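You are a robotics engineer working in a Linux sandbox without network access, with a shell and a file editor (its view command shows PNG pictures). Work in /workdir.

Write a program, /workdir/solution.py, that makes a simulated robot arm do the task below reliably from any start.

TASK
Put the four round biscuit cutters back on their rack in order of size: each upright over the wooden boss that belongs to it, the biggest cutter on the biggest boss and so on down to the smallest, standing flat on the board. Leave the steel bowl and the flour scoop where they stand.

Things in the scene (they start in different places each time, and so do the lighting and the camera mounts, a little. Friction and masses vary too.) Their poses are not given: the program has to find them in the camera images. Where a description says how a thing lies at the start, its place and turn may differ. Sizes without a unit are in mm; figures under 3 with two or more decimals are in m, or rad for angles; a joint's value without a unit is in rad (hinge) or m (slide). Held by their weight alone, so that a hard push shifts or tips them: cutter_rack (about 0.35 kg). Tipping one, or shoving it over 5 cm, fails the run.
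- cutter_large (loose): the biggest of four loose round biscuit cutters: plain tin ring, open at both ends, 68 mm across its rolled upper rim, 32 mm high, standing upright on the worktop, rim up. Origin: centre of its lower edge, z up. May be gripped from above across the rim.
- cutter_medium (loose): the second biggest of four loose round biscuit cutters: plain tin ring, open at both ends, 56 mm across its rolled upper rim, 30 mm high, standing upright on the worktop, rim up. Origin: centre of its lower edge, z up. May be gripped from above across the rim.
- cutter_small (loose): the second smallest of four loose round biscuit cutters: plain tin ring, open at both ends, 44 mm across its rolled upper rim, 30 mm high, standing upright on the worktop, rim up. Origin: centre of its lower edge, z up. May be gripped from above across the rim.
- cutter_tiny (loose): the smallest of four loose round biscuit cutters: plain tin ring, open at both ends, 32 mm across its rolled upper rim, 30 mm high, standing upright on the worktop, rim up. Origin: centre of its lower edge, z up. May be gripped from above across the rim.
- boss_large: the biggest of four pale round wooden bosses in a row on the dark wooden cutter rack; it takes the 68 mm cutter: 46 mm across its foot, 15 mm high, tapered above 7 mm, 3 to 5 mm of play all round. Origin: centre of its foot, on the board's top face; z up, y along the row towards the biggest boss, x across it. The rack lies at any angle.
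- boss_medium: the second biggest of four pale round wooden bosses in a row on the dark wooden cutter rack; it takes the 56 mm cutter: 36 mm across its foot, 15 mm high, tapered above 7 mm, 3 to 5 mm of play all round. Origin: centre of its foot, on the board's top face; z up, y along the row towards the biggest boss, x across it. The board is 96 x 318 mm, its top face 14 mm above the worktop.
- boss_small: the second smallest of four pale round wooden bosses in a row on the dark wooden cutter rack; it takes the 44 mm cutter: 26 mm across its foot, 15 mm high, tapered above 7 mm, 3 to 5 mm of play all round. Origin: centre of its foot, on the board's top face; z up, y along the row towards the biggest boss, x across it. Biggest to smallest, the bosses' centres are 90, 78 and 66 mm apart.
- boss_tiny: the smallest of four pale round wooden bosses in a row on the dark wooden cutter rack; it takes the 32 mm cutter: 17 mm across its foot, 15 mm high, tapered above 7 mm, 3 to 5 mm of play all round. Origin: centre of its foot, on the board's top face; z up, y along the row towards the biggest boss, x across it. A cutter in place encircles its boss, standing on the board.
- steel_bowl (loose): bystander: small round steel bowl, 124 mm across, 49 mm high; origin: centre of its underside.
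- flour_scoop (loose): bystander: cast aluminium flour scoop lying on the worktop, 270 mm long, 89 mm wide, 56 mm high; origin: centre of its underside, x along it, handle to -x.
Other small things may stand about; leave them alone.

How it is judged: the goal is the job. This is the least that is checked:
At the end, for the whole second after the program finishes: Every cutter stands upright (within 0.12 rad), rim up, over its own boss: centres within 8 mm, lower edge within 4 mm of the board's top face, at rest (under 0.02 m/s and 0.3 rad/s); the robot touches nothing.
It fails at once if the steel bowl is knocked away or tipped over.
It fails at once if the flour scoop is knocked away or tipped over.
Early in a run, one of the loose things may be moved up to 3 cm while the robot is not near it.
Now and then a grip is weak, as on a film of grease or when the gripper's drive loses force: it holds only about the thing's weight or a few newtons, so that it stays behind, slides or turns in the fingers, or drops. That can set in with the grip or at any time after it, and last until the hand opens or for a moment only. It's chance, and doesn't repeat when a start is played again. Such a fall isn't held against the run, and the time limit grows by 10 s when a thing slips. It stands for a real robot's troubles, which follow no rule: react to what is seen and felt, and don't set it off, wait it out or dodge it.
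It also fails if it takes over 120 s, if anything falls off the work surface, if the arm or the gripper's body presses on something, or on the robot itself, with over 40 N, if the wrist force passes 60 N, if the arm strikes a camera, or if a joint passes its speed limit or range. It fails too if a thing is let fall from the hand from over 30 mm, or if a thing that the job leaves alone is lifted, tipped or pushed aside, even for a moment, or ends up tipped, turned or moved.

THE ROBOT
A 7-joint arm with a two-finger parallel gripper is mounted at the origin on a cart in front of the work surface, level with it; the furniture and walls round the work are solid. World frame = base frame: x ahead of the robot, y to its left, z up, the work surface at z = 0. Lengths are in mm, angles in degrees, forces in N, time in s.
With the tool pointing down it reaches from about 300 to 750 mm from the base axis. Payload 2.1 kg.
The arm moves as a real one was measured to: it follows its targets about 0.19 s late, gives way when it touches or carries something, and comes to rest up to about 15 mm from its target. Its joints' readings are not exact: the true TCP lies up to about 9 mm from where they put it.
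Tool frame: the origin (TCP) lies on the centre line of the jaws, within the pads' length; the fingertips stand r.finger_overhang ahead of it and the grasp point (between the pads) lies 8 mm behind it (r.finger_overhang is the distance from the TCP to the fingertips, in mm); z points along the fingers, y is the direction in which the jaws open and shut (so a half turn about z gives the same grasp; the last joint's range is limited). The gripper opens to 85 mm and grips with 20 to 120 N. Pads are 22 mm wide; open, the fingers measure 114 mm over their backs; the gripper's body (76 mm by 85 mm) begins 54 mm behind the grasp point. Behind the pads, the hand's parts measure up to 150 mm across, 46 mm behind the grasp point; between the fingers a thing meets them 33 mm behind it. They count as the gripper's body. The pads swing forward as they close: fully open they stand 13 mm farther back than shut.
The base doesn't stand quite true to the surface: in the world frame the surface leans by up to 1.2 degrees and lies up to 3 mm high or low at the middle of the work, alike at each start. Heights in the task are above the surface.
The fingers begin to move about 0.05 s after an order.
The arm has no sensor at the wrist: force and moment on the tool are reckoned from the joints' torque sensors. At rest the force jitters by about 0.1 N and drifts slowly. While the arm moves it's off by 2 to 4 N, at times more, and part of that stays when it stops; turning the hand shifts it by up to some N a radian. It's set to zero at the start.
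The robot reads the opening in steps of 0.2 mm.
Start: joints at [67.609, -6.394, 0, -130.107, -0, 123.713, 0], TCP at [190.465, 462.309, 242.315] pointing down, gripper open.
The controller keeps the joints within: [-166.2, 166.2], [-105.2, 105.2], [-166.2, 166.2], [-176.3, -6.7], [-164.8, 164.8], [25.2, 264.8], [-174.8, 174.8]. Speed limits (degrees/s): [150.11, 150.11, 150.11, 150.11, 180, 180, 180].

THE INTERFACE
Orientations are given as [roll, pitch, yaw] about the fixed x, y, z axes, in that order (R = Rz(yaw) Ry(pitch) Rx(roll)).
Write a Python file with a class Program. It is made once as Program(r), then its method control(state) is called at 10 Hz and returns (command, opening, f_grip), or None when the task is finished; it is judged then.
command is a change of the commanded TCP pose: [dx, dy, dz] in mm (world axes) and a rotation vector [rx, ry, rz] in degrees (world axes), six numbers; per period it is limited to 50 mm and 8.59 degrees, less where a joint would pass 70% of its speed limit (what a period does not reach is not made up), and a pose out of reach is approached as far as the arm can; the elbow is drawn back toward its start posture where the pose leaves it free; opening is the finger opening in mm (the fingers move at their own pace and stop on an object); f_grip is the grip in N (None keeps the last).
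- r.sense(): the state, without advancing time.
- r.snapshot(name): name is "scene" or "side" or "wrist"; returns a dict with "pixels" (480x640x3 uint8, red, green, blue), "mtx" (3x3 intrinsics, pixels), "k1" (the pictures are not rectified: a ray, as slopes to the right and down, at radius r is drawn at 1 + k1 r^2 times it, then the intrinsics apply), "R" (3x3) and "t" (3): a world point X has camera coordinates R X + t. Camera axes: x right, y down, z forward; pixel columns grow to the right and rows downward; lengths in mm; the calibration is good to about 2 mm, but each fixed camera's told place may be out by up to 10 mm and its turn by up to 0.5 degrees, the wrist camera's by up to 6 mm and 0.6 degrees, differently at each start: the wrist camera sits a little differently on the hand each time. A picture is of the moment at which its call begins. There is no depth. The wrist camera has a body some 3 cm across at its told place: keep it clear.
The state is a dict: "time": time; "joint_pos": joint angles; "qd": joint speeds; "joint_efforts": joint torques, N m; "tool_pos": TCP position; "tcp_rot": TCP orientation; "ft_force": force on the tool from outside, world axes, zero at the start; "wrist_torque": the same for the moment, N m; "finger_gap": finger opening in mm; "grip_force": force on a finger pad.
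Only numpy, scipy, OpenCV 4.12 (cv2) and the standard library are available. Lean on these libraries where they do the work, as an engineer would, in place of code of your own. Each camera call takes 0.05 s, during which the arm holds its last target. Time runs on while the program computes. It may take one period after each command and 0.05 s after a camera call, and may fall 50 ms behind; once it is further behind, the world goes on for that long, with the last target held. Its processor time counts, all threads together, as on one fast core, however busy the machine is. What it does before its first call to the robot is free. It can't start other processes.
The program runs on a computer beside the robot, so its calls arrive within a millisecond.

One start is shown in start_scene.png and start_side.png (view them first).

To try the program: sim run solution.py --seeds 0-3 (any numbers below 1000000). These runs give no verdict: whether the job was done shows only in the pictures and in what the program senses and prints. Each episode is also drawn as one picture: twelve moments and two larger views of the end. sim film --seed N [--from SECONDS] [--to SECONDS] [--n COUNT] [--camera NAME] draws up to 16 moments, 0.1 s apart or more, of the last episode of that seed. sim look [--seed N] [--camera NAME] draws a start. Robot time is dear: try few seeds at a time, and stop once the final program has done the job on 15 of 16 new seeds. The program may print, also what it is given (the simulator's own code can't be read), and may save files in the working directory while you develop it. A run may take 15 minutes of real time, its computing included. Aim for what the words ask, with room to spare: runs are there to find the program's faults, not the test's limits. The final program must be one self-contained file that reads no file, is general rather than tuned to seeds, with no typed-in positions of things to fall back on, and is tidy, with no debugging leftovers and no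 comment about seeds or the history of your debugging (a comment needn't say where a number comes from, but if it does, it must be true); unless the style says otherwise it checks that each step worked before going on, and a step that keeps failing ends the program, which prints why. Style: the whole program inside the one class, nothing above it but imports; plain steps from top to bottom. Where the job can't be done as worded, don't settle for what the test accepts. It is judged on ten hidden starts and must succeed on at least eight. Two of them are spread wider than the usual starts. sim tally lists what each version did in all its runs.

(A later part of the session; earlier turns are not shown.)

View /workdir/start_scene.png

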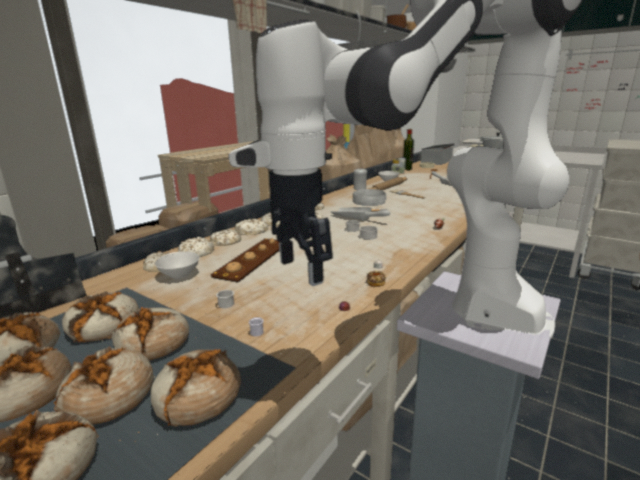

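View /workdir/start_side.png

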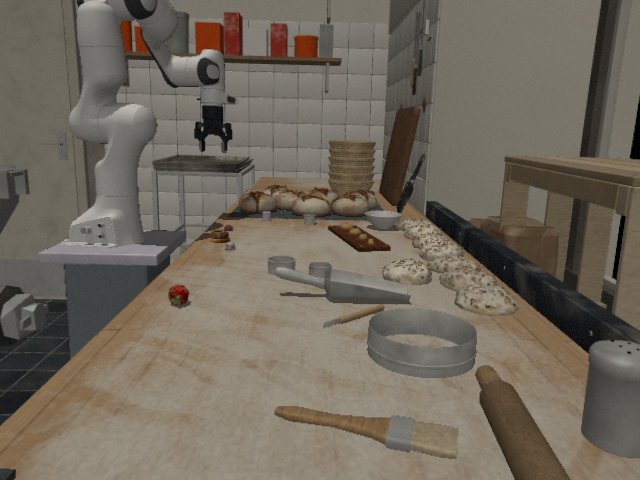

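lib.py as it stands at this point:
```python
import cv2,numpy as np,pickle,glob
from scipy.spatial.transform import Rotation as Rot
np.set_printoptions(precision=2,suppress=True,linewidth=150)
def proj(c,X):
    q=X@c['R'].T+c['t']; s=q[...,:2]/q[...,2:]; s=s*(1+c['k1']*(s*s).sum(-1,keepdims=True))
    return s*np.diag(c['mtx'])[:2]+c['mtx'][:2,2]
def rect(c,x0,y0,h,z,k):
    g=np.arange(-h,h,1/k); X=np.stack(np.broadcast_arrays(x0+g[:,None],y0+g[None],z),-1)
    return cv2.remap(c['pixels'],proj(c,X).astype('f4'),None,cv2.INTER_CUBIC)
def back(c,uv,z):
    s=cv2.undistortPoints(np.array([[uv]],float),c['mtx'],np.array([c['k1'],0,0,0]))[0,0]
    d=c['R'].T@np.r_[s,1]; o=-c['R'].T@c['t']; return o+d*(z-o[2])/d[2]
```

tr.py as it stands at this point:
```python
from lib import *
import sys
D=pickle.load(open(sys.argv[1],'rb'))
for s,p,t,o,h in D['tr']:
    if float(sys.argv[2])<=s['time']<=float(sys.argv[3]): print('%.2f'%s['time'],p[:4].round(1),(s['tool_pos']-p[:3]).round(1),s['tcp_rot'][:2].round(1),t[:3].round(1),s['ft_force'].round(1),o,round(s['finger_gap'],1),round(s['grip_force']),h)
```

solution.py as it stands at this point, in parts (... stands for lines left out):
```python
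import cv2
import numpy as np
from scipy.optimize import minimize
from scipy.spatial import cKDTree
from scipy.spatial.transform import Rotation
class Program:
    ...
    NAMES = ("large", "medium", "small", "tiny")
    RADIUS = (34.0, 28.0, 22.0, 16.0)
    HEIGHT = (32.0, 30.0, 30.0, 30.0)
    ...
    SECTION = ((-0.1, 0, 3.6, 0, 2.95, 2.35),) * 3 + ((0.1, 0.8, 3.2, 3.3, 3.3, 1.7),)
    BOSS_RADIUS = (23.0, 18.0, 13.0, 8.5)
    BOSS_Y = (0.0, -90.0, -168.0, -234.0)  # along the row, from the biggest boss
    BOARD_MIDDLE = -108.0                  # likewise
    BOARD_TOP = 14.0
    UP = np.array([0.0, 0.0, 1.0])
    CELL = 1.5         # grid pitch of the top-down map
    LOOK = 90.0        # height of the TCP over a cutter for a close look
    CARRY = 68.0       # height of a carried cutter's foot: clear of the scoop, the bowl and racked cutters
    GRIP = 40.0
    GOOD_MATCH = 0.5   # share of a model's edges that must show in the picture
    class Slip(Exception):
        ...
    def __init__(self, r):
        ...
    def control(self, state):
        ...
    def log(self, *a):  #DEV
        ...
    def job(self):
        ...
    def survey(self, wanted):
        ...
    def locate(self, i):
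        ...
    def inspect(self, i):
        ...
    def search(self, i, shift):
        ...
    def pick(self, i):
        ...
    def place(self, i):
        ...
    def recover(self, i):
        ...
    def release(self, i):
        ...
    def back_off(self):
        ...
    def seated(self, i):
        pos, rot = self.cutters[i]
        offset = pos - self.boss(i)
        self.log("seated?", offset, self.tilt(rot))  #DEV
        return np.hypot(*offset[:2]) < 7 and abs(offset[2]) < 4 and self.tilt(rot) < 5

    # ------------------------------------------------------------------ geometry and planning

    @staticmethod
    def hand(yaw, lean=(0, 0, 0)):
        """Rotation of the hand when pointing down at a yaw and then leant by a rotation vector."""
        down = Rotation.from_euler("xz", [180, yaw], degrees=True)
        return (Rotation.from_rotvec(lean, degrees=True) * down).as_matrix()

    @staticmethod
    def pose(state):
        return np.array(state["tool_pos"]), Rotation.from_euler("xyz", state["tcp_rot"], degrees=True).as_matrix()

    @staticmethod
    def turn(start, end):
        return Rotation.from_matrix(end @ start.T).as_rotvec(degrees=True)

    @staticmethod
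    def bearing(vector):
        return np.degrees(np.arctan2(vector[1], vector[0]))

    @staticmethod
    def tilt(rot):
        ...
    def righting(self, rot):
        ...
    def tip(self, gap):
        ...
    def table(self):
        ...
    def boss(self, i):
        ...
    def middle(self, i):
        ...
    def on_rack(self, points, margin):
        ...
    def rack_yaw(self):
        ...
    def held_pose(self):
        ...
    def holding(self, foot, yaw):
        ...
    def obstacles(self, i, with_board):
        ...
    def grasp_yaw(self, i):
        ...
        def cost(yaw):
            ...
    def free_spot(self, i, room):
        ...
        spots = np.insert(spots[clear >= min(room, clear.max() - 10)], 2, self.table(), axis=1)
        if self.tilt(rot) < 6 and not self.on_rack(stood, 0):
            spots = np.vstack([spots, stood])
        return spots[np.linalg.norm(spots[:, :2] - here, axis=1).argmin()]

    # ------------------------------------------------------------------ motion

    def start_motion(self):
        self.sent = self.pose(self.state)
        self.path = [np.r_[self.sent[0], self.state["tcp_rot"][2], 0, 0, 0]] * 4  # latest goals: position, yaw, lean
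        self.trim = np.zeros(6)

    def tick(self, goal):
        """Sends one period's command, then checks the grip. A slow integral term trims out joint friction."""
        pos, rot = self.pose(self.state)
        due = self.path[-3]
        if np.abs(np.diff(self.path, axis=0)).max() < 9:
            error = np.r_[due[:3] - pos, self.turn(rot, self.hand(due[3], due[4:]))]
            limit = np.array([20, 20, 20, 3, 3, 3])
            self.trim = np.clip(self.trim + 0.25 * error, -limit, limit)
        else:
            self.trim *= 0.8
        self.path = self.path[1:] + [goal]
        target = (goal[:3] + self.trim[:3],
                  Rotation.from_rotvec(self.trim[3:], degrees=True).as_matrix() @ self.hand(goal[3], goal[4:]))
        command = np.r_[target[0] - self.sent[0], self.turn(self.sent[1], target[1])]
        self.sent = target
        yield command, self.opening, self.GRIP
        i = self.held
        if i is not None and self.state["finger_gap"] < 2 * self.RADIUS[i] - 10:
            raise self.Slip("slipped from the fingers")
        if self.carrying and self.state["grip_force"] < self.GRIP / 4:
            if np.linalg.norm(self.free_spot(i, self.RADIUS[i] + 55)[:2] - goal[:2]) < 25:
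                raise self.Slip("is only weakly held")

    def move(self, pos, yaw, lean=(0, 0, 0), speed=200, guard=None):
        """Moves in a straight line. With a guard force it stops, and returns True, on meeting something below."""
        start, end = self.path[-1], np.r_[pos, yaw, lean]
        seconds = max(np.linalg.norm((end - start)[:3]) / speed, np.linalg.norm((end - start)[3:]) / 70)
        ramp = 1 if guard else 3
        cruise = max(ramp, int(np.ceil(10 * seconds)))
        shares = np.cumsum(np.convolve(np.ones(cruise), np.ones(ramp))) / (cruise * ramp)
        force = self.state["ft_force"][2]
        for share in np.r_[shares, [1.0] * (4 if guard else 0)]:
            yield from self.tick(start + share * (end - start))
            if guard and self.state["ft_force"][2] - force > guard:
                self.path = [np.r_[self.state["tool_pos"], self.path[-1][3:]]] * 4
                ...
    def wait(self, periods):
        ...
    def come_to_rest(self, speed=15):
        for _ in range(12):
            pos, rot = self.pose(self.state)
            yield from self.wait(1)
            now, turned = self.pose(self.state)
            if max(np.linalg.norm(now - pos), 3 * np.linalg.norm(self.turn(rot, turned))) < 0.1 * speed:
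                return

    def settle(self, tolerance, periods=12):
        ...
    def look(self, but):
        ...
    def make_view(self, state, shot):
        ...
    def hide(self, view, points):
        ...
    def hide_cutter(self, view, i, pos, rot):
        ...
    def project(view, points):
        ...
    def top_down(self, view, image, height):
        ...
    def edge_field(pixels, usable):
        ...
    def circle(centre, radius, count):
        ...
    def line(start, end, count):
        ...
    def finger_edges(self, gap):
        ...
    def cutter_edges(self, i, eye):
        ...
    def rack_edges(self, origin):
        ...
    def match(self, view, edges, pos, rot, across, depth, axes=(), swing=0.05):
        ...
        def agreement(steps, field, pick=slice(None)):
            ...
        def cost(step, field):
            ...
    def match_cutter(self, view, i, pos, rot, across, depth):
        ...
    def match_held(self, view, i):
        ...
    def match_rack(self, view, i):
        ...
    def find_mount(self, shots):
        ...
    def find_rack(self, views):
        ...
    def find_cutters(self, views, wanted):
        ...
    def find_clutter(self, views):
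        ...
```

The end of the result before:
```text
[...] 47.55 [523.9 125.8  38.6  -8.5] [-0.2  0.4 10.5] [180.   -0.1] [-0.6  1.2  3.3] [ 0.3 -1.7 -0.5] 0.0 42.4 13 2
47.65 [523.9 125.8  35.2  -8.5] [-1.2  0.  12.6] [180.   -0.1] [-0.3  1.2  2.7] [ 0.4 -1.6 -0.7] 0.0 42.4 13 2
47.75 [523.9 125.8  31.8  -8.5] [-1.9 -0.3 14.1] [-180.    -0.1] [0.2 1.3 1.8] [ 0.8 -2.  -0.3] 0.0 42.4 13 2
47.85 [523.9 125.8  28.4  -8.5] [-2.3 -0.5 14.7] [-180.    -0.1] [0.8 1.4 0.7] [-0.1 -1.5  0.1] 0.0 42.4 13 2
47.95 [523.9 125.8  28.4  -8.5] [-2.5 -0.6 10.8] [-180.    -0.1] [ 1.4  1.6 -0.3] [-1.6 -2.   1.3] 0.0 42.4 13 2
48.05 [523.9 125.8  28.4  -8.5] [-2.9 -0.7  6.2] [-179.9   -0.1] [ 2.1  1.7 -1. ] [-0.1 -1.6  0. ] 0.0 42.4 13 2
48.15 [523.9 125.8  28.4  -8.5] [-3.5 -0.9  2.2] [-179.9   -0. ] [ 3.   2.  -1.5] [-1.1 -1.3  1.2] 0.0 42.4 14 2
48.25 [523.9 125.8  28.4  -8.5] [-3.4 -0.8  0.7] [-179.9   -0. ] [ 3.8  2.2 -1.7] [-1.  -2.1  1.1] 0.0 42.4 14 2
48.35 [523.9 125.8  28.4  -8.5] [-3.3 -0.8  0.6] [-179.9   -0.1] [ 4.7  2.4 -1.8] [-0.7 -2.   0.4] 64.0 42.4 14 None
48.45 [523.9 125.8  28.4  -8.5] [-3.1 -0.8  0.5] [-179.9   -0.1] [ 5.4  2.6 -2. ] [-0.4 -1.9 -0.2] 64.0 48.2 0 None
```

```bash
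cd /workdir; cat > t11.py <<'E'
from lib import *
from solution import Program as P
def fk(q):
    T=np.eye(4); Z=[];O=[]
    for (a,d,al),t in zip([(0,333,0),(0,0,-90),(0,316,90),(82.5,0,90),(-82.5,384,-90),(0,0,90),(88,0,90)],np.radians(q)):
        A=np.eye(4); A[:3,:3]=Rot.from_euler('XZ',[np.radians(al),t]).as_matrix(); A[:3,3]=np.array([a,0,0])+A[:3,2]*d; T=T@A; Z.append(T[:3,2]);O.append(T[:3,3])
    return np.array(Z),np.array(O)
rows=[]
for f in ['211107','211514','211491','211200']:
    D=pickle.load(open('d/r_%s.pkl'%f,'rb')); tr=D['tr']
    Q=np.array([t[0]['joint_pos'] for t in tr]); 
    for k in range(6,len(tr)-2):
        st=tr[k][0]; Z,O=fk(Q[k]); J=np.r_[np.cross(Z,st['tool_pos']-O).T*np.pi/180,Z.T]
        if k==6: print(P.pose(st)[1].T@(st['tool_pos']-O[6]))
        pos,rot=P.pose(st); E=[]
        for l in (1,2,3,4,5):
            _,g,tm,*_=tr[k-l]; E.append(np.r_[g[:3]+tm[:3]-pos,P.turn(rot,Rot.from_rotvec(tm[3:],degrees=True).as_matrix()@P.hand(g[3],g[4:]))])
        v=(Q[k+1]-Q[k-1])/(tr[k+1][0]['time']-tr[k-1][0]['time'])
        if np.abs(np.diff(E,axis=0)).max()<4: rows.append((J,E[2],v,np.linalg.pinv(J)@E[2]))
V=np.array([r[2] for r in rows]); e=np.array([r[3] for r in rows]); print(len(rows))
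for j in range(7):
    print(j+1,[(round(float(np.median(e[m,j])),2),round(float(e[m,j].std()),2),int(m.sum())) if m.sum()>3 else None for m in [(V[:,j]>a)&(V[:,j]<=b) for a,b in [(-9,-2),(-2,-.5),(-.5,-.15),(-.15,.15),(.15,.5),(.5,2),(2,9)]]])
E
python3 t11.py
```

```text
[ -0.   -0.  269.4]
[  0.   -0.  269.4]
[ -0.   -0.  269.4]
[ -0.   -0.  269.4]
705
1 [(-0.45, 0.27, 70), (-0.11, 0.36, 147), (-0.26, 0.19, 75), (0.16, 0.33, 144), (0.01, 0.34, 72), (0.21, 0.37, 124), (0.52, 0.32, 73)]
2 [(-1.76, 0.08, 33), (-1.61, 0.5, 42), (0.24, 0.74, 20), (0.14, 0.62, 281), (0.54, 0.38, 80), (0.53, 0.38, 151), (0.71, 0.28, 98)]
3 [(-0.4, 0.31, 67), (-0.22, 0.37, 149), (-0.21, 0.32, 59), (-0.04, 0.29, 139), (0.3, 0.21, 69), (0.01, 0.35, 147), (0.32, 0.21, 75)]
4 [(-1.01, 0.36, 38), (-0.96, 0.43, 106), (-0.71, 0.39, 39), (0.27, 0.49, 224), (0.57, 0.33, 59), (0.82, 0.31, 174), (1.57, 0.5, 65)]
5 [(-0.89, 0.59, 21), (-0.24, 0.56, 95), (-0.61, 0.49, 52), (-0.04, 0.78, 389), (0.4, 0.4, 55), (0.57, 0.45, 88), (0.43, 0.47, 5)]
6 [(-1.55, 0.36, 60), (-1.39, 0.31, 43), (-1.38, 0.32, 9), (0.48, 0.67, 256), (0.87, 0.2, 56), (0.96, 0.23, 147), (0.89, 0.24, 134)]
7 [(-1.02, 0.51, 14), (-0.96, 0.42, 83), (-0.77, 0.38, 21), (0.04, 0.79, 425), (0.61, 0.36, 55), (1.03, 0.51, 96), (1.38, 0.69, 11)]
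```

```bash
cd /workdir; cp solution.py old.py; python3 - <<'E'
s=open('solution.py').read()
a=s.index("    def start_motion"); b=s.index("        i = self.held\n")
s=s[:a]+'''    def start_motion(self):
        self.aim = self.sent = self.pose(self.state)
        self.path = [np.r_[self.sent[0], self.state["tcp_rot"][2], 0, 0, 0]] * 4  # latest goals: position, yaw, lean
        self.trim = np.zeros(6)    # integral of the pose error
        self.slack = np.zeros(7)   # side of its dead band that each joint is driven on, -1 to 1

    def jacobian(self):
        """TCP motion per degree of each joint."""
        origin, rot, columns = np.zeros(3), np.eye(3), []
        for (a, d, alpha), angle in zip(self.LINKS, self.state["joint_pos"]):
            origin = origin + a * rot[:, 0]
            rot = rot @ Rotation.from_euler("XZ", [alpha, angle], degrees=True).as_matrix()
            origin = origin + d * rot[:, 2]
            columns.append(np.r_[np.radians(np.cross(rot[:, 2], self.state["tool_pos"] - origin)), rot[:, 2]])
        return np.transpose(columns)

    def tick(self, goal):
        """Sends one period's command, then checks the grip.

        The command leads each joint by its friction dead band; an integral term trims out the rest.
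        """
        due = self.path[-3]
        if np.abs(np.diff(self.path, axis=0)).max() < 9:
            error = self.between(self.pose(self.state), (due[:3], self.hand(due[3], due[4:])))
            limit = np.array([20, 20, 20, 3, 3, 3])
            self.trim = np.clip(self.trim + self.KI * error, -limit, limit)
        self.path = self.path[1:] + [goal]
        aim = self.shifted((goal[:3], self.hand(goal[3], goal[4:])), self.trim)
        jacobian = self.jacobian()
        self.slack = np.clip(self.slack + np.linalg.pinv(jacobian) @ self.between(self.aim, aim) / self.DELTA, -1, 1)
        target = self.shifted(aim, jacobian @ (self.slack * self.DEAD_BAND))
        command = self.between(self.sent, target)
        self.aim, self.sent = aim, target
        yield command, self.opening, self.GRIP
'''+s[b:]
s=s.replace('''    @staticmethod
    def turn(start, end):
        return Rotation.from_matrix(end @ start.T).as_rotvec(degrees=True)
''','''    @staticmethod
    def between(start, end):
        """The shift and rotation vector that lead from one pose to another."""
        return np.r_[end[0] - start[0], Rotation.from_matrix(end[1] @ start[1].T).as_rotvec(degrees=True)]

    @staticmethod
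    def shifted(pose, change):
        return pose[0] + change[:3], Rotation.from_rotvec(change[3:], degrees=True).as_matrix() @ pose[1]
''')
s=s.replace('''            pos, rot = self.pose(self.state)
            yield from self.wait(1)
            now, turned = self.pose(self.state)
            if max(np.linalg.norm(now - pos), 3 * np.linalg.norm(self.turn(rot, turned))) < 0.1 * speed:''','''            before = self.pose(self.state)
            yield from self.wait(1)
            if np.linalg.norm(self.between(before, self.pose(self.state)) * [1, 1, 1, 3, 3, 3]) < 0.1 * speed:''')
s=s.replace('''    UP = np''','''    LINKS = ((0, 333, 0), (0, 0, -90), (0, 316, 90), (82.5, 0, 90), (-82.5, 384, -90), (0, 0, 90), (88, 0, 90))  # a, d, alpha
    DEAD_BAND = np.array([0.2, 0.85, 0.2, 0.65, 0.4, 0.9, 0.7])  # a little under the joints' measured lag
    KI = 0.2
    DELTA = 0.2
    UP = np''',1)
open('solution.py','w').write(s)
E
cat > arm.py <<'E'
from lib import *
import solution, old
class r: finger_overhang=11
L=solution.Program.LINKS
def fk(q):
    o=np.zeros(3);R=np.eye(3);Z=[];O=[]
    for (a,d,al),t in zip(L,np.radians(q)):
        al=np.radians(al); o=o+a*R[:,0]; R=R@np.array([[1,0,0],[0,np.cos(al),-np.sin(al)],[0,np.sin(al),np.cos(al)]])@np.array([[np.cos(t),-np.sin(t),0],[np.sin(t),np.cos(t),0],[0,0,1]]); o=o+d*R[:,2]; Z.append(R[:,2]);O.append(o)
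    p=o+269.4*R[:,2]; Z=np.array(Z)
    return p,R,np.r_[np.radians(np.cross(Z,p-np.array(O))).T,Z.T]
def test(P,scale,xy,seed):
    rng=np.random.default_rng(seed)
    q=np.array([67.609,-6.394,0,-130.107,0,123.713,0.]); qt=q.copy(); v=0*q; d=np.array([.3,1.05,.3,.8,.5,1.15,.9])*scale; c=np.array([0,.5,0,0,0,.25,0]); out=[]
    def st():
        p,R,_=fk(q); return dict(tool_pos=p,tcp_rot=Rot.from_matrix(R).as_euler('xyz',degrees=True),joint_pos=q.copy(),ft_force=np.zeros(3),finger_gap=85,grip_force=0)
    def job():
        P.start_motion(); b=np.r_[xy,25.]; yaw=P.bearing(b)+rng.uniform(-60,60)
        yield from P.move([450,rng.choice([-300,300]),100],0); yield from P.move(b+[0,0,54],yaw,speed=250); yield from P.move(b+[0,0,36],yaw,speed=100); yield from P.come_to_rest()
        b=b+np.r_[rng.uniform(-5,5,2),0]; t0=n[0]
        yield from P.move(b+[0,0,21],yaw,speed=80); yield from P.settle(1.); out.append(n[0]-t0); e=[]
        for c in P.move(b-[0,0,3],yaw,speed=35,guard=6):
            yield c; x=P.state['tool_pos']-b
            if x[2]<16: e.append(np.hypot(*x[:2]))
        out.append(max(e)); out.append(x[2])
    n=[0]; P.steps=job()
    while (cmd:=P.control(st())) is not None:
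        n[0]+=1; p,R,J=fk(qt); tg=solution.Program.shifted((p,R),cmd[0]); q0=qt.copy()
        for _ in range(3): p,R,J=fk(qt); qt=qt+np.linalg.pinv(J)@solution.Program.between((p,R),tg)
        for k in range(20):
            e=q0+(qt-q0)*(k+1)/20+c-q; w=11; f=w*w*e-2*.72*w*v; vn=v+f*.005; fr=w*w*d*.005
            v=np.sign(vn)*np.maximum(np.abs(vn)-fr,0); q=q+v*.005
    return out
def ev(mk,name):
    for sc in (.75,1,1.2):
        o=np.array([test(mk(),sc,xy,k) for k,xy in enumerate([(690,90),(670,150),(600,0),(520,120),(450,-80),(400,30),(720,-50),(560,-200)])])
        print(name,sc,'t',o[:,0].mean(),'err',o[:,1],'z',o[:,2].mean().round(1))
ev(lambda:old.Program(r),'old')
for ki,de in [(.2,.2),(.2,.1),(.15,.1),(.15,.05),(.25,.2),(.1,.05)]:
    solution.Program.KI=ki; solution.Program.DELTA=de; ev(lambda:solution.Program(r),(ki,de))
E
python3 arm.py
```

```text
old 0.75 t 12.875 err [2.84 3.78 0.1  0.1  0.09 4.97 1.66 0.05] z -1.9
old 1 t 14.0 err [2.86 3.   0.16 0.2  0.11 6.55 1.47 0.17] z -1.8
old 1.2 t 15.25 err [2.66 2.74 0.23 0.23 0.16 7.94 1.37 0.19] z -1.8
(0.2, 0.2) 0.75 t 11.375 err [1.23 2.66 0.29 0.26 0.21 1.68 0.41 0.34] z -1.1
(0.2, 0.2) 1 t 10.0 err [1.77 2.93 0.27 0.25 0.18 0.6  2.02 0.3 ] z -1.5
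(0.2, 0.2) 1.2 t 11.625 err [1.8  3.36 0.25 0.18 0.14 2.98 1.97 0.24] z -1.8
(0.2, 0.1) 0.75 t 9.875 err [0.9  0.92 0.35 0.34 0.33 1.2  0.77 0.38] z -1.0
(0.2, 0.1) 1 t 10.25 err [1.83 2.04 0.34 0.39 0.27 0.47 1.86 0.38] z -1.5
(0.2, 0.1) 1.2 t 12.0 err [1.82 2.83 0.24 0.32 0.32 3.03 1.38 0.33] z -1.6
(0.15, 0.1) 0.75 t 8.375 err [0.56 1.21 0.51 0.51 0.36 1.91 0.76 0.6 ] z -1.0
(0.15, 0.1) 1 t 10.375 err [1.59 2.14 0.54 0.62 0.52 0.87 1.96 0.69] z -1.5
(0.15, 0.1) 1.2 t 11.875 err [1.62 2.83 0.5  0.59 0.6  4.68 1.36 0.53] z -1.7
(0.15, 0.05) 0.75 t 9.25 err [0.39 0.43 0.6  0.58 0.58 0.85 0.43 0.66] z -0.9
(0.15, 0.05) 1 t 9.75 err [1.58 2.02 0.64 0.7  0.57 2.18 1.9  0.78] z -1.4
(0.15, 0.05) 1.2 t 11.0 err [1.55 2.27 0.59 0.74 0.75 4.72 1.35 0.63] z -1.4
(0.25, 0.2) 0.75 t 10.125 err [1.29 2.9  0.16 0.17 0.17 1.05 1.16 0.18] z -1.0
(0.25, 0.2) 1 t 9.625 err [1.85 2.91 0.14 0.14 0.14 0.64 2.05 0.16] z -1.5
(0.25, 0.2) 1.2 t 11.25 err [2.13 3.27 0.11 0.12 0.12 1.35 2.14 0.09] z -1.9
(0.1, 0.05) 0.75 t 8.125 err [0.18 0.65 0.74 0.74 0.62 0.66 0.59 0.8 ] z -1.2
(0.1, 0.05) 1 t 9.125 err [1.32 1.97 0.98 1.05 0.91 2.27 1.87 1.13] z -1.7
(0.1, 0.05) 1.2 t 14.125 err [1.56 2.29 0.56 0.54 0.54 5.06 1.64 0.6 ] z -1.6
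```

```bash
cd /workdir; python3 - <<'E'
s=open('solution.py').read()
s=s.replace("    KI = 0.2\n    DELTA = 0.2\n","").replace("self.KI","0.2").replace("self.DELTA","0.1")
open('solution.py','w').write(s)
E
cat > inj.py <<'E'

W=Program
class Program(W):
    done=()
    def drop(s,i):
        s.carrying=False; s.held=None; s.opening=85.; yield from s.wait(5); s.opening=0; s.held=i; s.log('DROPPED',s.held_pose()[0]); yield from s.wait(12)
    def place(s,i):
        if i in s.done: return (yield from W.place(s,i))
        n=len(s.done); s.done+=(i,); yaw=s.rack_yaw(); s.carrying=False
        across=s.rack[1][:,0]*np.sign(s.rack[1][:,0]@(s.held_pose()[0]-s.boss(i))); along=-s.hand(yaw)[:,0]
        off=[across*56, along*22, across*20+along*10, None][n]
        if off is None: return (yield from W.place(s,i))
        yield from s.move(*s.holding(s.boss(i)+off+54*s.UP,yaw),speed=250)
        yield from s.move(*s.holding(s.boss(i)+off+[14,26,26][n]*s.UP,yaw)); yield from s.settle(2)
        yield from s.drop(i)
E
cat solution.py wrap.py > dev.py; sim run dev.py --seeds 7 | grep -v -e flip -e found;  cat solution.py wrap.py inj.py > dev2.py; sim run dev2.py --seeds 5-6 | grep -v -e flip -e found
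```

```text
seed 7: ran (81.71 s, 2.36 s of it while the program computed)
  peaks (forces smoothed over 0.04 s; joint_speed as a share of its limit): {'wrist_N': 12.38, 'joint_speed': 0.52}
  printed:
    7.2 mount 0.8 [ 2.9  2.2 -0.8]
    7.2 rack0 0.64 [590.5 113.2  17.6]
    12.0 look 0 0.76 [323.  276.6   3.1] [-6.   5.5  4.6] 0.69 44.49
    15.6 gripped [ 0.5 -0.2 13. ] 65.62 44.35
    19.0 held 0.84 [-0.6 -0.2 11.7] 0.86
    19.0 rack 0.7 [688.5  95.7  10.8] [-8.7 -0.5 -6.8]
    22.0 down [-1.2  2.5  1.3] [ 0.1 -2.6 -0.6]
    23.9 look 0 0.84 [688.7  96.4  10.7] [ 1.4 -1.7 -1.4] 0.35 -8.59
    23.9 rack 0.74 [687.8  93.4  10.4] [-0.7 -2.3 -0.4]
    23.9 seated? [0.9 3.1 0.3] 0.35
    26.2 look 1 0.79 [582.5 333.9  -0.2] [-7.4  0.6 -3.2] 0.51 -60.53
    30.0 gripped [ 0.6 14.8 27.4] 53.41 41.94
    33.6 held 0.75 [-2.3  0.1 12.4] 1.36
    33.6 rack 0.69 [598.5 110.2  10.9] [-0.4  2.4  0.5]
    36.5 down [0.1 0.  0.8] [-0.3 -2.2  7.3]
    38.4 look 1 0.86 [600. 109.  12.] [ 1.4 -1.2  0.3] 0.22 -9.16
    38.4 rack 0.79 [598.9 109.9  10.8] [ 0.4 -0.3 -0.1]
    38.4 seated? [ 1.1 -0.9  1.2] 0.22
    41.3 look 2 0.67 [ 483.7 -398.7   -4.3] [-0.9  5.7  2.5] 0.7 -14.84
    45.0 gripped [ 7.8  0.6 13.4] 40.78 40.13
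    49.7 held 0.71 [10.7  0.1 11.5] 1.16
    49.7 rack 0.72 [521.1 125.3  13.3] [-0.9  2.9  2.6]
    52.6 down [3.6 1.3 3. ] [-1.3 -2.4 -1.2]
    55.1 look 2 0.85 [525.5 124.7  13.1] [ 0.8 -1.9 -3.3] 0.2 -9.1
    55.1 rack 0.79 [521.5 122.9  12.1] [ 0.4 -2.4 -1.2]
    55.1 seated? [4.  1.8 1. ] 0.2
    57.7 look 3 0.68 [ 596.3 -229.8   -5.7] [-5.9  3.6 -0.4] 0.73 -11.19
    61.3 gripped [ 5.8 -3.4 16.8] 27.94 38.58
    65.1 held 0.4 [12.  -0.2 16.3] 0.3
    The tiny cutter has shifted in the fingers; trying again.
    71.2 look 3 0.71 [442.9  15.4  -1.5] [ 4.2 -2.   1.8] 0.52 42.28
    71.2 seated? [ -13.4 -117.6  -13.6] 0.52
    74.0 gripped [-3.7  1.9 19.3] 28.36 39.61
    76.3 held 0.67 [-5.7  0.1 19. ] 1.44
    76.3 rack 0.68 [455.4 135.3  13.9] [-0.9  2.2  1.8]
    78.4 down [ 0.6  0.1 -0.6] [-1.2 -2.6  2.7]
    80.3 look 3 0.78 [457.5 134.9  13.6] [ 1.4 -0.6  0.2] 0.45 -8.9
    80.3 rack 0.57 [456.5 134.9  13.7] [ 1.  -0.3 -0.2]
    80.3 seated? [ 1.  -0.1 -0.1] 0.45
    All four cutters are on their bosses.
    d/r_215913.pkl
seed 7 drawn, picture: /workdir/pics/film_20_7.png
1 run
seed 5: ran (82.43 s, 7.62 s of it while the program computed)
  peaks (forces smoothed over 0.04 s; joint_speed as a share of its limit): {'wrist_N': 16.32, 'joint_speed': 0.41}
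  printed:
    7.2 mount 0.81 [-1.3 -0.9  3.4]
    7.2 rack0 0.68 [567.9 118.8  13.4]
    11.4 look 0 0.78 [ 449.1 -329.8   -3. ] [-0.6  6.3 -0.8] 0.93 33.22
    14.7 gripped [-1.5 -3.4 14.9] 65.83 44.4
    19.8 DROPPED [686.   86.7  27. ]
    The large cutter slipped from the fingers; trying again.
    24.0 look 0 0.76 [689.8  55.4  -2.8] [  4.1 -32.3  -2.2] 0.75 -67.72
    25.7 look 0 0.82 [688.8  55.6  -4.1] [-1.   0.3 -1.4] 0.72 -70.4
    25.7 seated? [ 15.6 -86.9 -17.6] 0.72
    29.6 gripped [-2.1 12.6 29.7] 65.0 47.68
    32.6 held 0.84 [-2.9  1.  24.5] 2.55
    32.6 rack 0.77 [668.3 145.5  10. ] [-4.9  3.  -3.4]
    35.0 down [-8.7 -2.4  1.3] [0.2 0.1 7.5]
    36.8 look 0 0.86 [662.2 141.9  11.2] [ 2.6 -1.1 -0.2] 0.56 13.08
    36.8 rack 0.81 [663.5 143.2  11. ] [-4.9 -2.3  1. ]
    36.8 seated? [-1.2 -1.2  0.2] 0.56
    38.5 look 1 0.75 [ 496.  -243.9   -3.3] [3.5 6.7 3.1] 0.84 13.03
    41.8 gripped [-3.3 -2.5 16.9] 53.41 41.94
    46.4 DROPPED [554.6 117.4  36.9]
    50.0 look 1 0.09 [ 453.3 -245.1   15.7] [-42.7  -1.2  19. ] 1.53 13.83
    52.0 search 1 0.29 [ 508.7 -246.1   46.5] 87.97 [(0.29, 88), (0.27, 88), (0.25, 91), (0.22, 89), (0.22, 106), (0.2, 89)]
    54.5 search 1 0.26 [ 487.7 -256.5    7.9] 94.21 [(0.26, 94), (0.24, 89), (0.24, 102), (0.23, 92), (0.21, 90), (0.19, 84)]
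    56.4 search 1 0.23 [ 529.3 -213.1   42.7] 88.44 [(0.23, 88), (0.22, 88), (0.22, 90), (0.22, 88), (0.22, 92), (0.22, 92)]
    Stopped: cannot find the medium cutter
    d/r_219045.pkl
seed 6: ran (80.91 s, 7.81 s of it while the program computed)
  peaks (forces smoothed over 0.04 s; joint_speed as a share of its limit): {'wrist_N': 14.89, 'joint_speed': 0.41}
  printed:
    7.2 mount 0.79 [ 2.9 -1.2 -3.5]
    7.2 rack0 0.67 [560.  -15.4  12.4]
    10.8 look 0 0.82 [ 513.2 -398.9   -4.2] [1.3 6.1 0. ] 0.93 46.65
    14.1 gripped [-0.7 -0.3 13.8] 65.62 44.35
    19.1 DROPPED [676.1  19.7  25.4]
    The large cutter slipped from the fingers; trying again.
    23.3 look 0 0.74 [695.5  -3.2  -3.3] [ 20.2 -23.7  -1.6] 0.8 -33.26
    23.3 rack 0.75 [632.3  65.   10.6] [-4.3  4.2 -1.8]
    24.8 look 0 0.79 [694.5  -3.3  -4.7] [-1.  -0.1 -1.4] 0.97 -40.24
    24.8 seated? [ 62.2 -68.3 -15.3] 0.97
    28.5 gripped [-9.8  9.6 23.9] 65.62 44.77
    31.5 held 0.86 [-4.3  0.3 12.8] 1.19
    31.5 rack 0.77 [633.1  65.4  10.7] [0.8 0.5 0.1]
    34.5 down [ 1.7 -1.   2.2] [ 0.4 -0.1  0.2]
    36.4 look 0 0.86 [635.2  64.   11. ] [ 0.3 -0.5 -1.8] 0.39 45.08
    36.4 rack 0.82 [632.9  64.3  11. ] [-0.2 -1.1  0.3]
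    36.4 seated? [ 2.2 -0.4  0. ] 0.39
    38.1 look 1 0.78 [ 436.1 -263.8   -2.6] [-6.8  4.6 -4.6] 0.52 43.78
    41.9 gripped [ 3.7  9.6 11.1] 53.61 41.97
    46.0 DROPPED [555.4 -15.1  37.7]
    48.5 look 1 0.1 [ 483.4 -262.3    1.3] [47.3  1.5  3.8] 3.81 43.84
    51.0 search 1 0.23 [ 368.  -203.     4.5] 86.08 [(0.23, 86), (0.22, 92), (0.21, 89), (0.19, 93), (0.19, 84), (0.18, 96)]
    52.8 search 1 0.2 [ 398.9 -319.5   36.9] 87.59 [(0.2, 88), (0.19, 82), (0.19, 86), (0.19, 89), (0.18, 56), (0.18, 173)]
    54.8 search 1 0.25 [ 467.5 -194.1   17.2] 87.66 [(0.25, 88), (0.24, 90), (0.18, 53), (0.18, 92), (0.17, 88), (0.17, 86)]
    Stopped: cannot find the medium cutter
    d/r_218989.pkl
seed 5 drawn, picture: /workdir/pics/film_22_5.png
seed 6 drawn, picture: /workdir/pics/film_22_6.png
2 run
```

```bash
cd /workdir; python3 tr.py d/r_215913.pkl 26 30.2 | cut -c1-125; echo; python3 tr.py d/r_215913.pkl 41.2 45.2 | cut -c1-125
```

```text
26.02 [589.9 333.4  93.  -60.5] [3.9 0.  5.4] [-179.5   -0.3] [-2.7  1.9  1.6] [-1.9 -2.5 -0.2] 85.0 85.1 0 None
26.12 [589.9 333.4  93.  -60.5] [1.4 1.3 3.9] [-179.7   -0.2] [-3.   1.7  0.8] [-2.1 -3.   0.2] 85.0 85.1 0 None
26.22 [589.4 333.4  89.8 -60.5] [-1.2  0.9  4.2] [179.9  -0.1] [-2.6  1.5  0.6] [-1.7 -1.7 -0.1] 78.0 85.1 0 None
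26.37 [588.4 333.5  83.4 -60.5] [-4.2 -1.2  5. ] [179.3  -0. ] [-1.5  1.7  1.5] [-0.9 -1.7  1.7] 78.0 79.5 0 None
26.47 [586.9 333.6  73.9 -60.4] [-4.7 -2.9 10.1] [178.8   0. ] [0.1 2.2 3.3] [-1.2 -2.   1.2] 78.0 78.0 0 None
26.57 [585.4 333.8  64.3 -60.3] [-4.4 -3.9 13.9] [178.6   0. ] [0.1 2.2 3.3] [-0.8 -2.4  0.4] 78.0 78.0 0 None
26.67 [583.9 333.9  54.7 -60.2] [-3.3 -3.9 16.8] [178.6   0.1] [0.1 2.2 3.3] [-0.4 -3.4  0.6] 78.0 78.0 0 None
26.77 [582.9 334.   48.3 -60.2] [-3.3 -3.3 15. ] [178.7   0.1] [0.1 2.2 3.3] [-0.8 -2.3  1. ] 78.0 78.0 0 None
26.87 [582.4 334.   45.1 -60.2] [-4.6 -2.4  8.8] [178.7   0.2] [0.1 2.2 3.3] [-0.9 -3.   0.8] 78.0 78.0 0 None
26.97 [582.4 334.   45.1 -60.2] [-6.7 -1.4 -0.5] [178.7   0.2] [0.1 2.2 3.3] [-2.2 -2.6 -0.1] 78.0 78.0 0 None
27.07 [582.4 334.   45.1 -60.2] [-8.3 -0.8 -7.7] [178.6   0.3] [1.8 2.4 5.5] [-1.6 -2.2  0.5] 78.0 78.0 0 None
27.17 [582.4 334.   45.1 -60.2] [ -8.8  -0.5 -11.3] [178.6   0.3] [3.6 2.5 7.7] [-2.1 -1.9 -0.1] 78.0 78.0 0 None
27.27 [582.4 334.   45.1 -60.2] [-5.   1.4 -8.7] [179.4   0.3] [4.6 2.2 9.5] [-2.4 -4.1 -1.2] 78.0 78.0 0 None
27.37 [582.4 334.   45.1 -60.2] [ 2.   4.2 -0.5] [-179.4    0.3] [4.2 1.4 9.6] [-1.4 -3.5 -1.4] 78.0 78.0 0 None
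27.47 [582.4 334.   45.1 -60.2] [8.1 5.8 9.2] [-178.4    0.3] [2.5 0.2 7.8] [-2.3 -2.1 -0.1] 78.0 78.0 0 None
27.57 [582.4 334.   45.1 -60.2] [10.4  5.2 14.3] [-178.1    0.3] [ 0.5 -0.9  4.9] [-1.8 -2.4  0.5] 78.0 78.0 0 None
27.67 [582.4 334.   45.1 -60.2] [ 7.1  2.  11.9] [-178.9    0.3] [-1.  -1.2  2.5] [-0.7 -3.   0.8] 78.0 78.0 0 None
27.77 [582.4 334.   45.1 -60.2] [-0.6 -2.8  3.5] [179.8   0.2] [-0.8 -0.7  1.8] [-2.3 -2.5  1.4] 78.0 78.0 0 None
27.87 [582.4 334.   45.1 -60.2] [-7.3 -7.  -7.2] [178.7   0.1] [0.6 0.7 3.3] [-2.  -2.4  0.6] 78.0 78.0 0 None
27.97 [582.4 334.   45.1 -60.2] [ -9.5  -8.4 -13.1] [178.2   0.1] [2.5 2.4 5.9] [-1.2 -2.4  3.1] 78.0 78.0 2 None
28.07 [582.4 334.   45.1 -60.2] [ -6.2  -6.4 -10.6] [178.8   0.1] [3.8 3.7 8. ] [-2.9 -3.7 -0.3] 78.0 78.0 0 None
28.17 [582.4 334.   39.1 -60.2] [ 1.5 -1.6  2.2] [180.    0.1] [3.5 4.  8.8] [-2.4 -2.7  0.1] 78.0 78.0 0 None
28.27 [582.4 334.   33.1 -60.2] [ 9.1  3.3 17.5] [-178.8    0.1] [1.6 3.3 7.7] [-1.4 -2.   1. ] 78.0 78.0 0 None
28.37 [582.4 334.   27.1 -60.2] [11.   5.1 26.9] [-178.4    0.1] [-0.6  2.3  5.9] [-0.9 -2.4  1. ] 78.0 78.0 0 None
28.47 [582.4 334.   21.1 -60.2] [ 5.6  2.8 25.2] [-179.3    0.1] [-1.7  1.8  4.5] [-1.7 -2.1  1.9] 78.0 78.0 0 None
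28.57 [582.4 334.   15.1 -60.2] [-2.2 -1.1 17.8] [179.5   0.1] [-1.2  2.   4.5] [-1.7 -2.2  0.6] 78.0 78.0 0 None
28.67 [582.4 334.   15.1 -60.2] [-7.  -3.7  5.1] [178.8   0.1] [0.2 2.7 5.9] [-2.  -2.5  0.2] 78.0 78.0 0 None
28.77 [582.4 334.   15.1 -60.2] [-7.6 -4.  -3.4] [178.8   0. ] [1.7 3.5 7.8] [-1.9 -2.  -1.1] 78.0 78.0 0 None
28.87 [582.4 334.   15.1 -60.2] [-4.7 -2.5 -4.9] [179.5  -0. ] [2.6 4.  8.7] [-2.7 -2.9 -1.6] 78.0 78.0 0 None
28.97 [582.4 334.   15.1 -60.2] [1.7 1.1 0.4] [-179.5   -0.1] [2.3 3.8 8.7] [-2.  -2.4 -0.5] 78.0 78.0 0 None
29.07 [582.4 334.   15.1 -60.2] [7.4 4.6 6.9] [-178.7   -0. ] [0.8 2.9 7.3] [-0.8 -1.9  0.2] 78.0 78.0 0 None
29.17 [582.4 334.   15.1 -60.2] [ 9.3  5.7 10. ] [-178.4   -0. ] [-1.1  1.7  5.3] [-0.8 -2.3 -0. ] 78.0 78.0 0 None
29.27 [582.4 334.   15.1 -60.2] [6.3 4.  8.1] [-179.   -0.] [-2.3  0.9  3.6] [-1.2 -1.8  1.1] 78.0 78.0 0 None
29.37 [582.4 334.   15.1 -60.2] [-0.7 -0.1  2.2] [179.9  -0. ] [-2.2  1.   3.2] [-0.8 -1.9  1.3] 78.0 78.0 0 None
29.47 [582.4 334.   15.1 -60.2] [-7.5 -4.2 -6. ] [178.9  -0. ] [-0.7  1.8  4.4] [-1.  -1.6  0.5] 78.0 78.0 0 None
29.57 [582.4 334.   15.1 -60.2] [-11.2  -6.4 -11.9] [178.2  -0.1] [1.6 3.1 6.8] [-2.5 -2.5  3.8] 0.0 78.0 3 None
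29.67 [582.4 334.   15.1 -60.2] [ -8.9  -5.1 -10.3] [178.6  -0.1] [3.4 4.1 8.8] [-3.1 -2.9 -1. ] 0.0 72.2 0 None
29.77 [582.4 334.   15.1 -60.2] [-1.6 -0.7 -4.4] [179.7  -0.1] [3.7 4.3 9.7] [-2.7 -3.  -0.6] 0.0 58.2 0 None
29.87 [582.4 334.   15.1 -60.2] [6.5 4.1 4.2] [-179.1   -0.1] [2.4 3.4 8.9] [-2.6 -2.2 -1.6] 0.0 53.4 42 None
29.97 [582.4 334.   19.5 -60.2] [11.9  7.4  8.2] [-178.2   -0. ] [0.  2.  6.4] [-0.9 -1.3  0.2] 0.0 53.4 42 1
30.07 [582.4 334.   28.1 -60.2] [12.7  8.   2.7] [-177.9    0. ] [-2.5  0.4  3.2] [-1.4 -1.9  0.5] 0.0 53.4 42 1
30.17 [582.4 334.   41.1 -60.2] [  8.3   5.2 -13.7] [-178.7    0. ] [-4.2 -0.7  0.8] [-1.9 -2.   0.8] 0.0 53.4 42 1

41.23 [ 484.6 -404.3   83.2  -14.8] [ 4.  -4.   3.5] [-179.9   -0.7] [0.  0.1 5.5] [ 0.2 -2.3  0.6] 85.0 85.1 0 None
41.33 [ 484.5 -403.8   79.8  -14.4] [ 1.3 -5.3  6.3] [-179.7   -0.4] [-0.2  1.1  4.9] [-1.1 -1.8  0.5] 66.0 85.1 0 None
41.48 [ 484.4 -402.9   73.2  -13.5] [-0.2 -5.4 11.9] [-179.6   -0.1] [-0.2  1.9  4.5] [-0.2 -2.7  1.3] 66.0 79.5 0 None
41.58 [ 484.2 -401.4   63.2  -12.2] [-1.2 -3.3 18.9] [-179.5    0.3] [0.1 2.  4.7] [-1.3 -2.6  1.3] 66.0 66.7 0 None
41.68 [ 484.  -400.    53.2  -10.8] [-2.9  1.4 21.9] [-179.3    1. ] [0.1 2.  4.7] [-0.  -3.3 -0.3] 66.0 66.0 0 None
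41.78 [ 483.9 -399.    46.5   -9.9] [-3.2  4.6 19.7] [-179.3    1.3] [0.1 2.  4.7] [-1.  -1.9  0.4] 66.0 66.0 0 None
41.88 [ 483.9 -398.6   43.2   -9.5] [-3.8  6.4 12.9] [-179.3    1.4] [0.1 2.  4.7] [-0.1 -2.8 -0.4] 66.0 66.0 0 None
41.98 [ 483.9 -398.6   43.2   -9.5] [-4.9  7.5  3. ] [-179.3    1.4] [0.1 2.  4.7] [-0.3 -2.2 -0.5] 66.0 66.0 0 None
42.08 [ 483.9 -398.6   43.2   -9.5] [-5.7  8.  -4.7] [-179.2    1.5] [1.3 0.3 6.3] [-0.8 -3.1  0.2] 66.0 66.0 0 None
42.18 [ 483.9 -398.6   43.2   -9.5] [-6.   8.  -8.6] [-179.2    1.5] [ 2.5 -1.3  8.1] [-0.4 -2.3 -0.5] 66.0 66.0 0 None
42.28 [ 483.9 -398.6   43.2   -9.5] [-3.4  5.9 -7.3] [-179.5    0.9] [ 3.2 -2.5  9.5] [-1.  -2.1 -1.2] 66.0 66.0 0 None
42.38 [ 483.9 -398.6   43.2   -9.5] [ 2.7  0.9 -1.1] [180.   -0.1] [ 2.6 -2.7  9.8] [-1.3 -1.7 -1.7] 66.0 66.0 0 None
42.48 [ 483.9 -398.6   43.2   -9.5] [ 9.  -4.2  8.3] [179.5  -1.2] [ 0.8 -1.9  8.1] [-0.1 -2.   0.2] 66.0 66.0 0 None
42.58 [ 483.9 -398.6   43.2   -9.5] [12.  -7.3 15.4] [179.1  -1.8] [-1.6 -0.4  5. ] [-0.6 -2.1  0.1] 66.0 66.0 0 None
42.68 [ 483.9 -398.6   43.2   -9.5] [10.4 -7.2 15.2] [179.1  -1.7] [-3.6  1.   2. ] [ 0.2 -3.   0.8] 66.0 66.0 0 None
42.78 [ 483.9 -398.6   43.2   -9.5] [ 2.2 -2.   7.1] [179.7  -0.6] [-4.1  1.4  0.5] [ 0.1 -2.   0.3] 66.0 66.0 0 None
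42.88 [ 483.9 -398.6   43.2   -9.5] [-6.7  4.  -4.4] [-179.6    0.7] [-2.7  0.7  1.4] [-0.4 -2.8 -0.5] 66.0 66.0 0 None
42.98 [ 483.9 -398.6   43.2   -9.5] [-11.7   7.7 -13.3] [-179.2    1.6] [-0.4 -0.9  4.1] [-1.6 -1.8 -0.7] 66.0 66.0 0 None
43.08 [ 483.9 -398.6   43.2   -9.5] [-11.7   8.2 -15.2] [-179.1    1.7] [ 1.9 -2.5  7.1] [-1.3 -1.2 -0.2] 66.0 66.0 0 None
43.18 [ 483.9 -398.6   37.2   -9.5] [-5.7  4.3 -3.8] [-179.4    1. ] [ 3.1 -3.4  9.1] [-0.7 -1.3 -0.8] 66.0 66.0 0 None
43.28 [ 483.9 -398.6   31.2   -9.5] [ 2.5 -1.5 11.8] [180.   -0.1] [ 2.6 -3.1  9.1] [-1.1 -2.6 -0.1] 66.0 66.0 0 None
43.38 [ 483.9 -398.6   25.2   -9.5] [ 6.9 -4.6 23.5] [179.7  -0.8] [ 1.2 -2.2  8. ] [-0.9 -2.3  1.1] 66.0 66.0 0 None
43.48 [ 483.9 -398.6   19.2   -9.5] [ 5.5 -3.5 26.4] [179.9  -0.6] [ 0.1 -1.5  6.3] [-1.  -2.4  1. ] 66.0 66.0 0 None
43.58 [ 483.9 -398.6   13.2   -9.5] [ 1.3 -0.4 23.4] [-179.8    0. ] [-0.2 -1.4  5.3] [-1.  -1.7 -0.3] 66.0 66.0 0 None
43.68 [ 483.9 -398.6   13.2   -9.5] [-3.5  2.9 11.2] [-179.5    0.6] [ 0.5 -2.   5.4] [-0.1 -1.5 -0.5] 66.0 66.0 0 None
43.78 [ 483.9 -398.6   13.2   -9.5] [-6.1  4.6  0.2] [-179.3    0.8] [ 1.8 -2.9  6.6] [-0.7 -1.9  0.1] 66.0 66.0 0 None
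43.88 [ 483.9 -398.6   13.2   -9.5] [-6.3  4.9 -6.5] [-179.4    0.8] [ 3.  -3.9  7.9] [-1.5 -3.1 -0.1] 66.0 66.0 0 None
43.98 [ 483.9 -398.6   13.2   -9.5] [-3.6  3.3 -6.4] [-179.7    0.2] [ 3.7 -4.5  9.1] [-1.4 -0.8 -0.7] 66.0 66.0 0 None
44.08 [ 483.9 -398.6   13.2   -9.5] [ 2.1 -0.7 -1.9] [179.8  -0.5] [ 3.3 -4.4  9.5] [-0.4 -2.2  0.6] 66.0 66.0 0 None
44.18 [ 483.9 -398.6   13.2   -9.5] [ 7.3 -4.7  3.6] [179.4  -1.1] [ 1.9 -3.4  8.8] [ 0.  -1.9 -0.3] 66.0 66.0 0 None
44.28 [ 483.9 -398.6   13.2   -9.5] [10.2 -7.1  8.5] [179.   -1.5] [-0.2 -2.   7.1] [ 0.7 -2.4  0.7] 66.0 66.0 0 None
44.38 [ 483.9 -398.6   13.2   -9.5] [ 9.9 -7.  10.7] [179.1  -1.4] [-2.2 -0.6  5. ] [ 0.  -2.7  0.9] 66.0 66.0 0 None
44.48 [ 483.9 -398.6   13.2   -9.5] [ 6.5 -4.8  8.7] [179.4  -0.8] [-3.5  0.3  3.3] [ 0.3 -2.1  0.7] 66.0 66.0 0 None
44.58 [ 483.9 -398.6   13.2   -9.5] [ 0.4 -1.1  3.9] [179.9  -0.1] [-3.5  0.6  2.5] [ 0.1 -2.2 -0.3] 0.0 66.0 0 None
44.68 [ 483.9 -398.6   13.2   -9.5] [-6.2  2.9 -2. ] [-179.7    0.7] [-2.3 -0.   2.9] [-0.6 -2.6 -0.3] 0.0 60.2 0 None
44.78 [ 483.9 -398.6   13.2   -9.5] [-10.2   4.4  -6.8] [-179.6    1.1] [-0.3 -0.9  4.2] [-7.5 -5.8 12.3] 0.0 45.5 6 None
44.88 [ 483.9 -398.6   13.2   -9.5] [-10.4   1.3  -5.3] [-179.7    1. ] [ 1.8 -1.2  5.3] [-1.4 -1.9 -1. ] 0.0 40.8 40 None
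44.98 [ 483.9 -398.6   17.8   -9.5] [-7.6  1.7 -8.6] [-179.7    0.7] [ 3.3 -1.5  6.1] [-1.8 -2.7 -1.2] 0.0 40.8 40 2
45.08 [ 483.9 -398.6   27.1   -9.5] [ -2.5   2.5 -15.5] [-179.7    0.3] [ 3.8 -2.   6.4] [-1.5 -2.  -1.1] 0.0 40.8 40 2
45.18 [ 483.9 -398.6   40.9   -9.5] [  4.2   1.2 -24.7] [-179.9   -0.3] [ 3.8 -2.   6.4] [ 0.  -1.6 -1.9] 0.0 40.8 40 2
```

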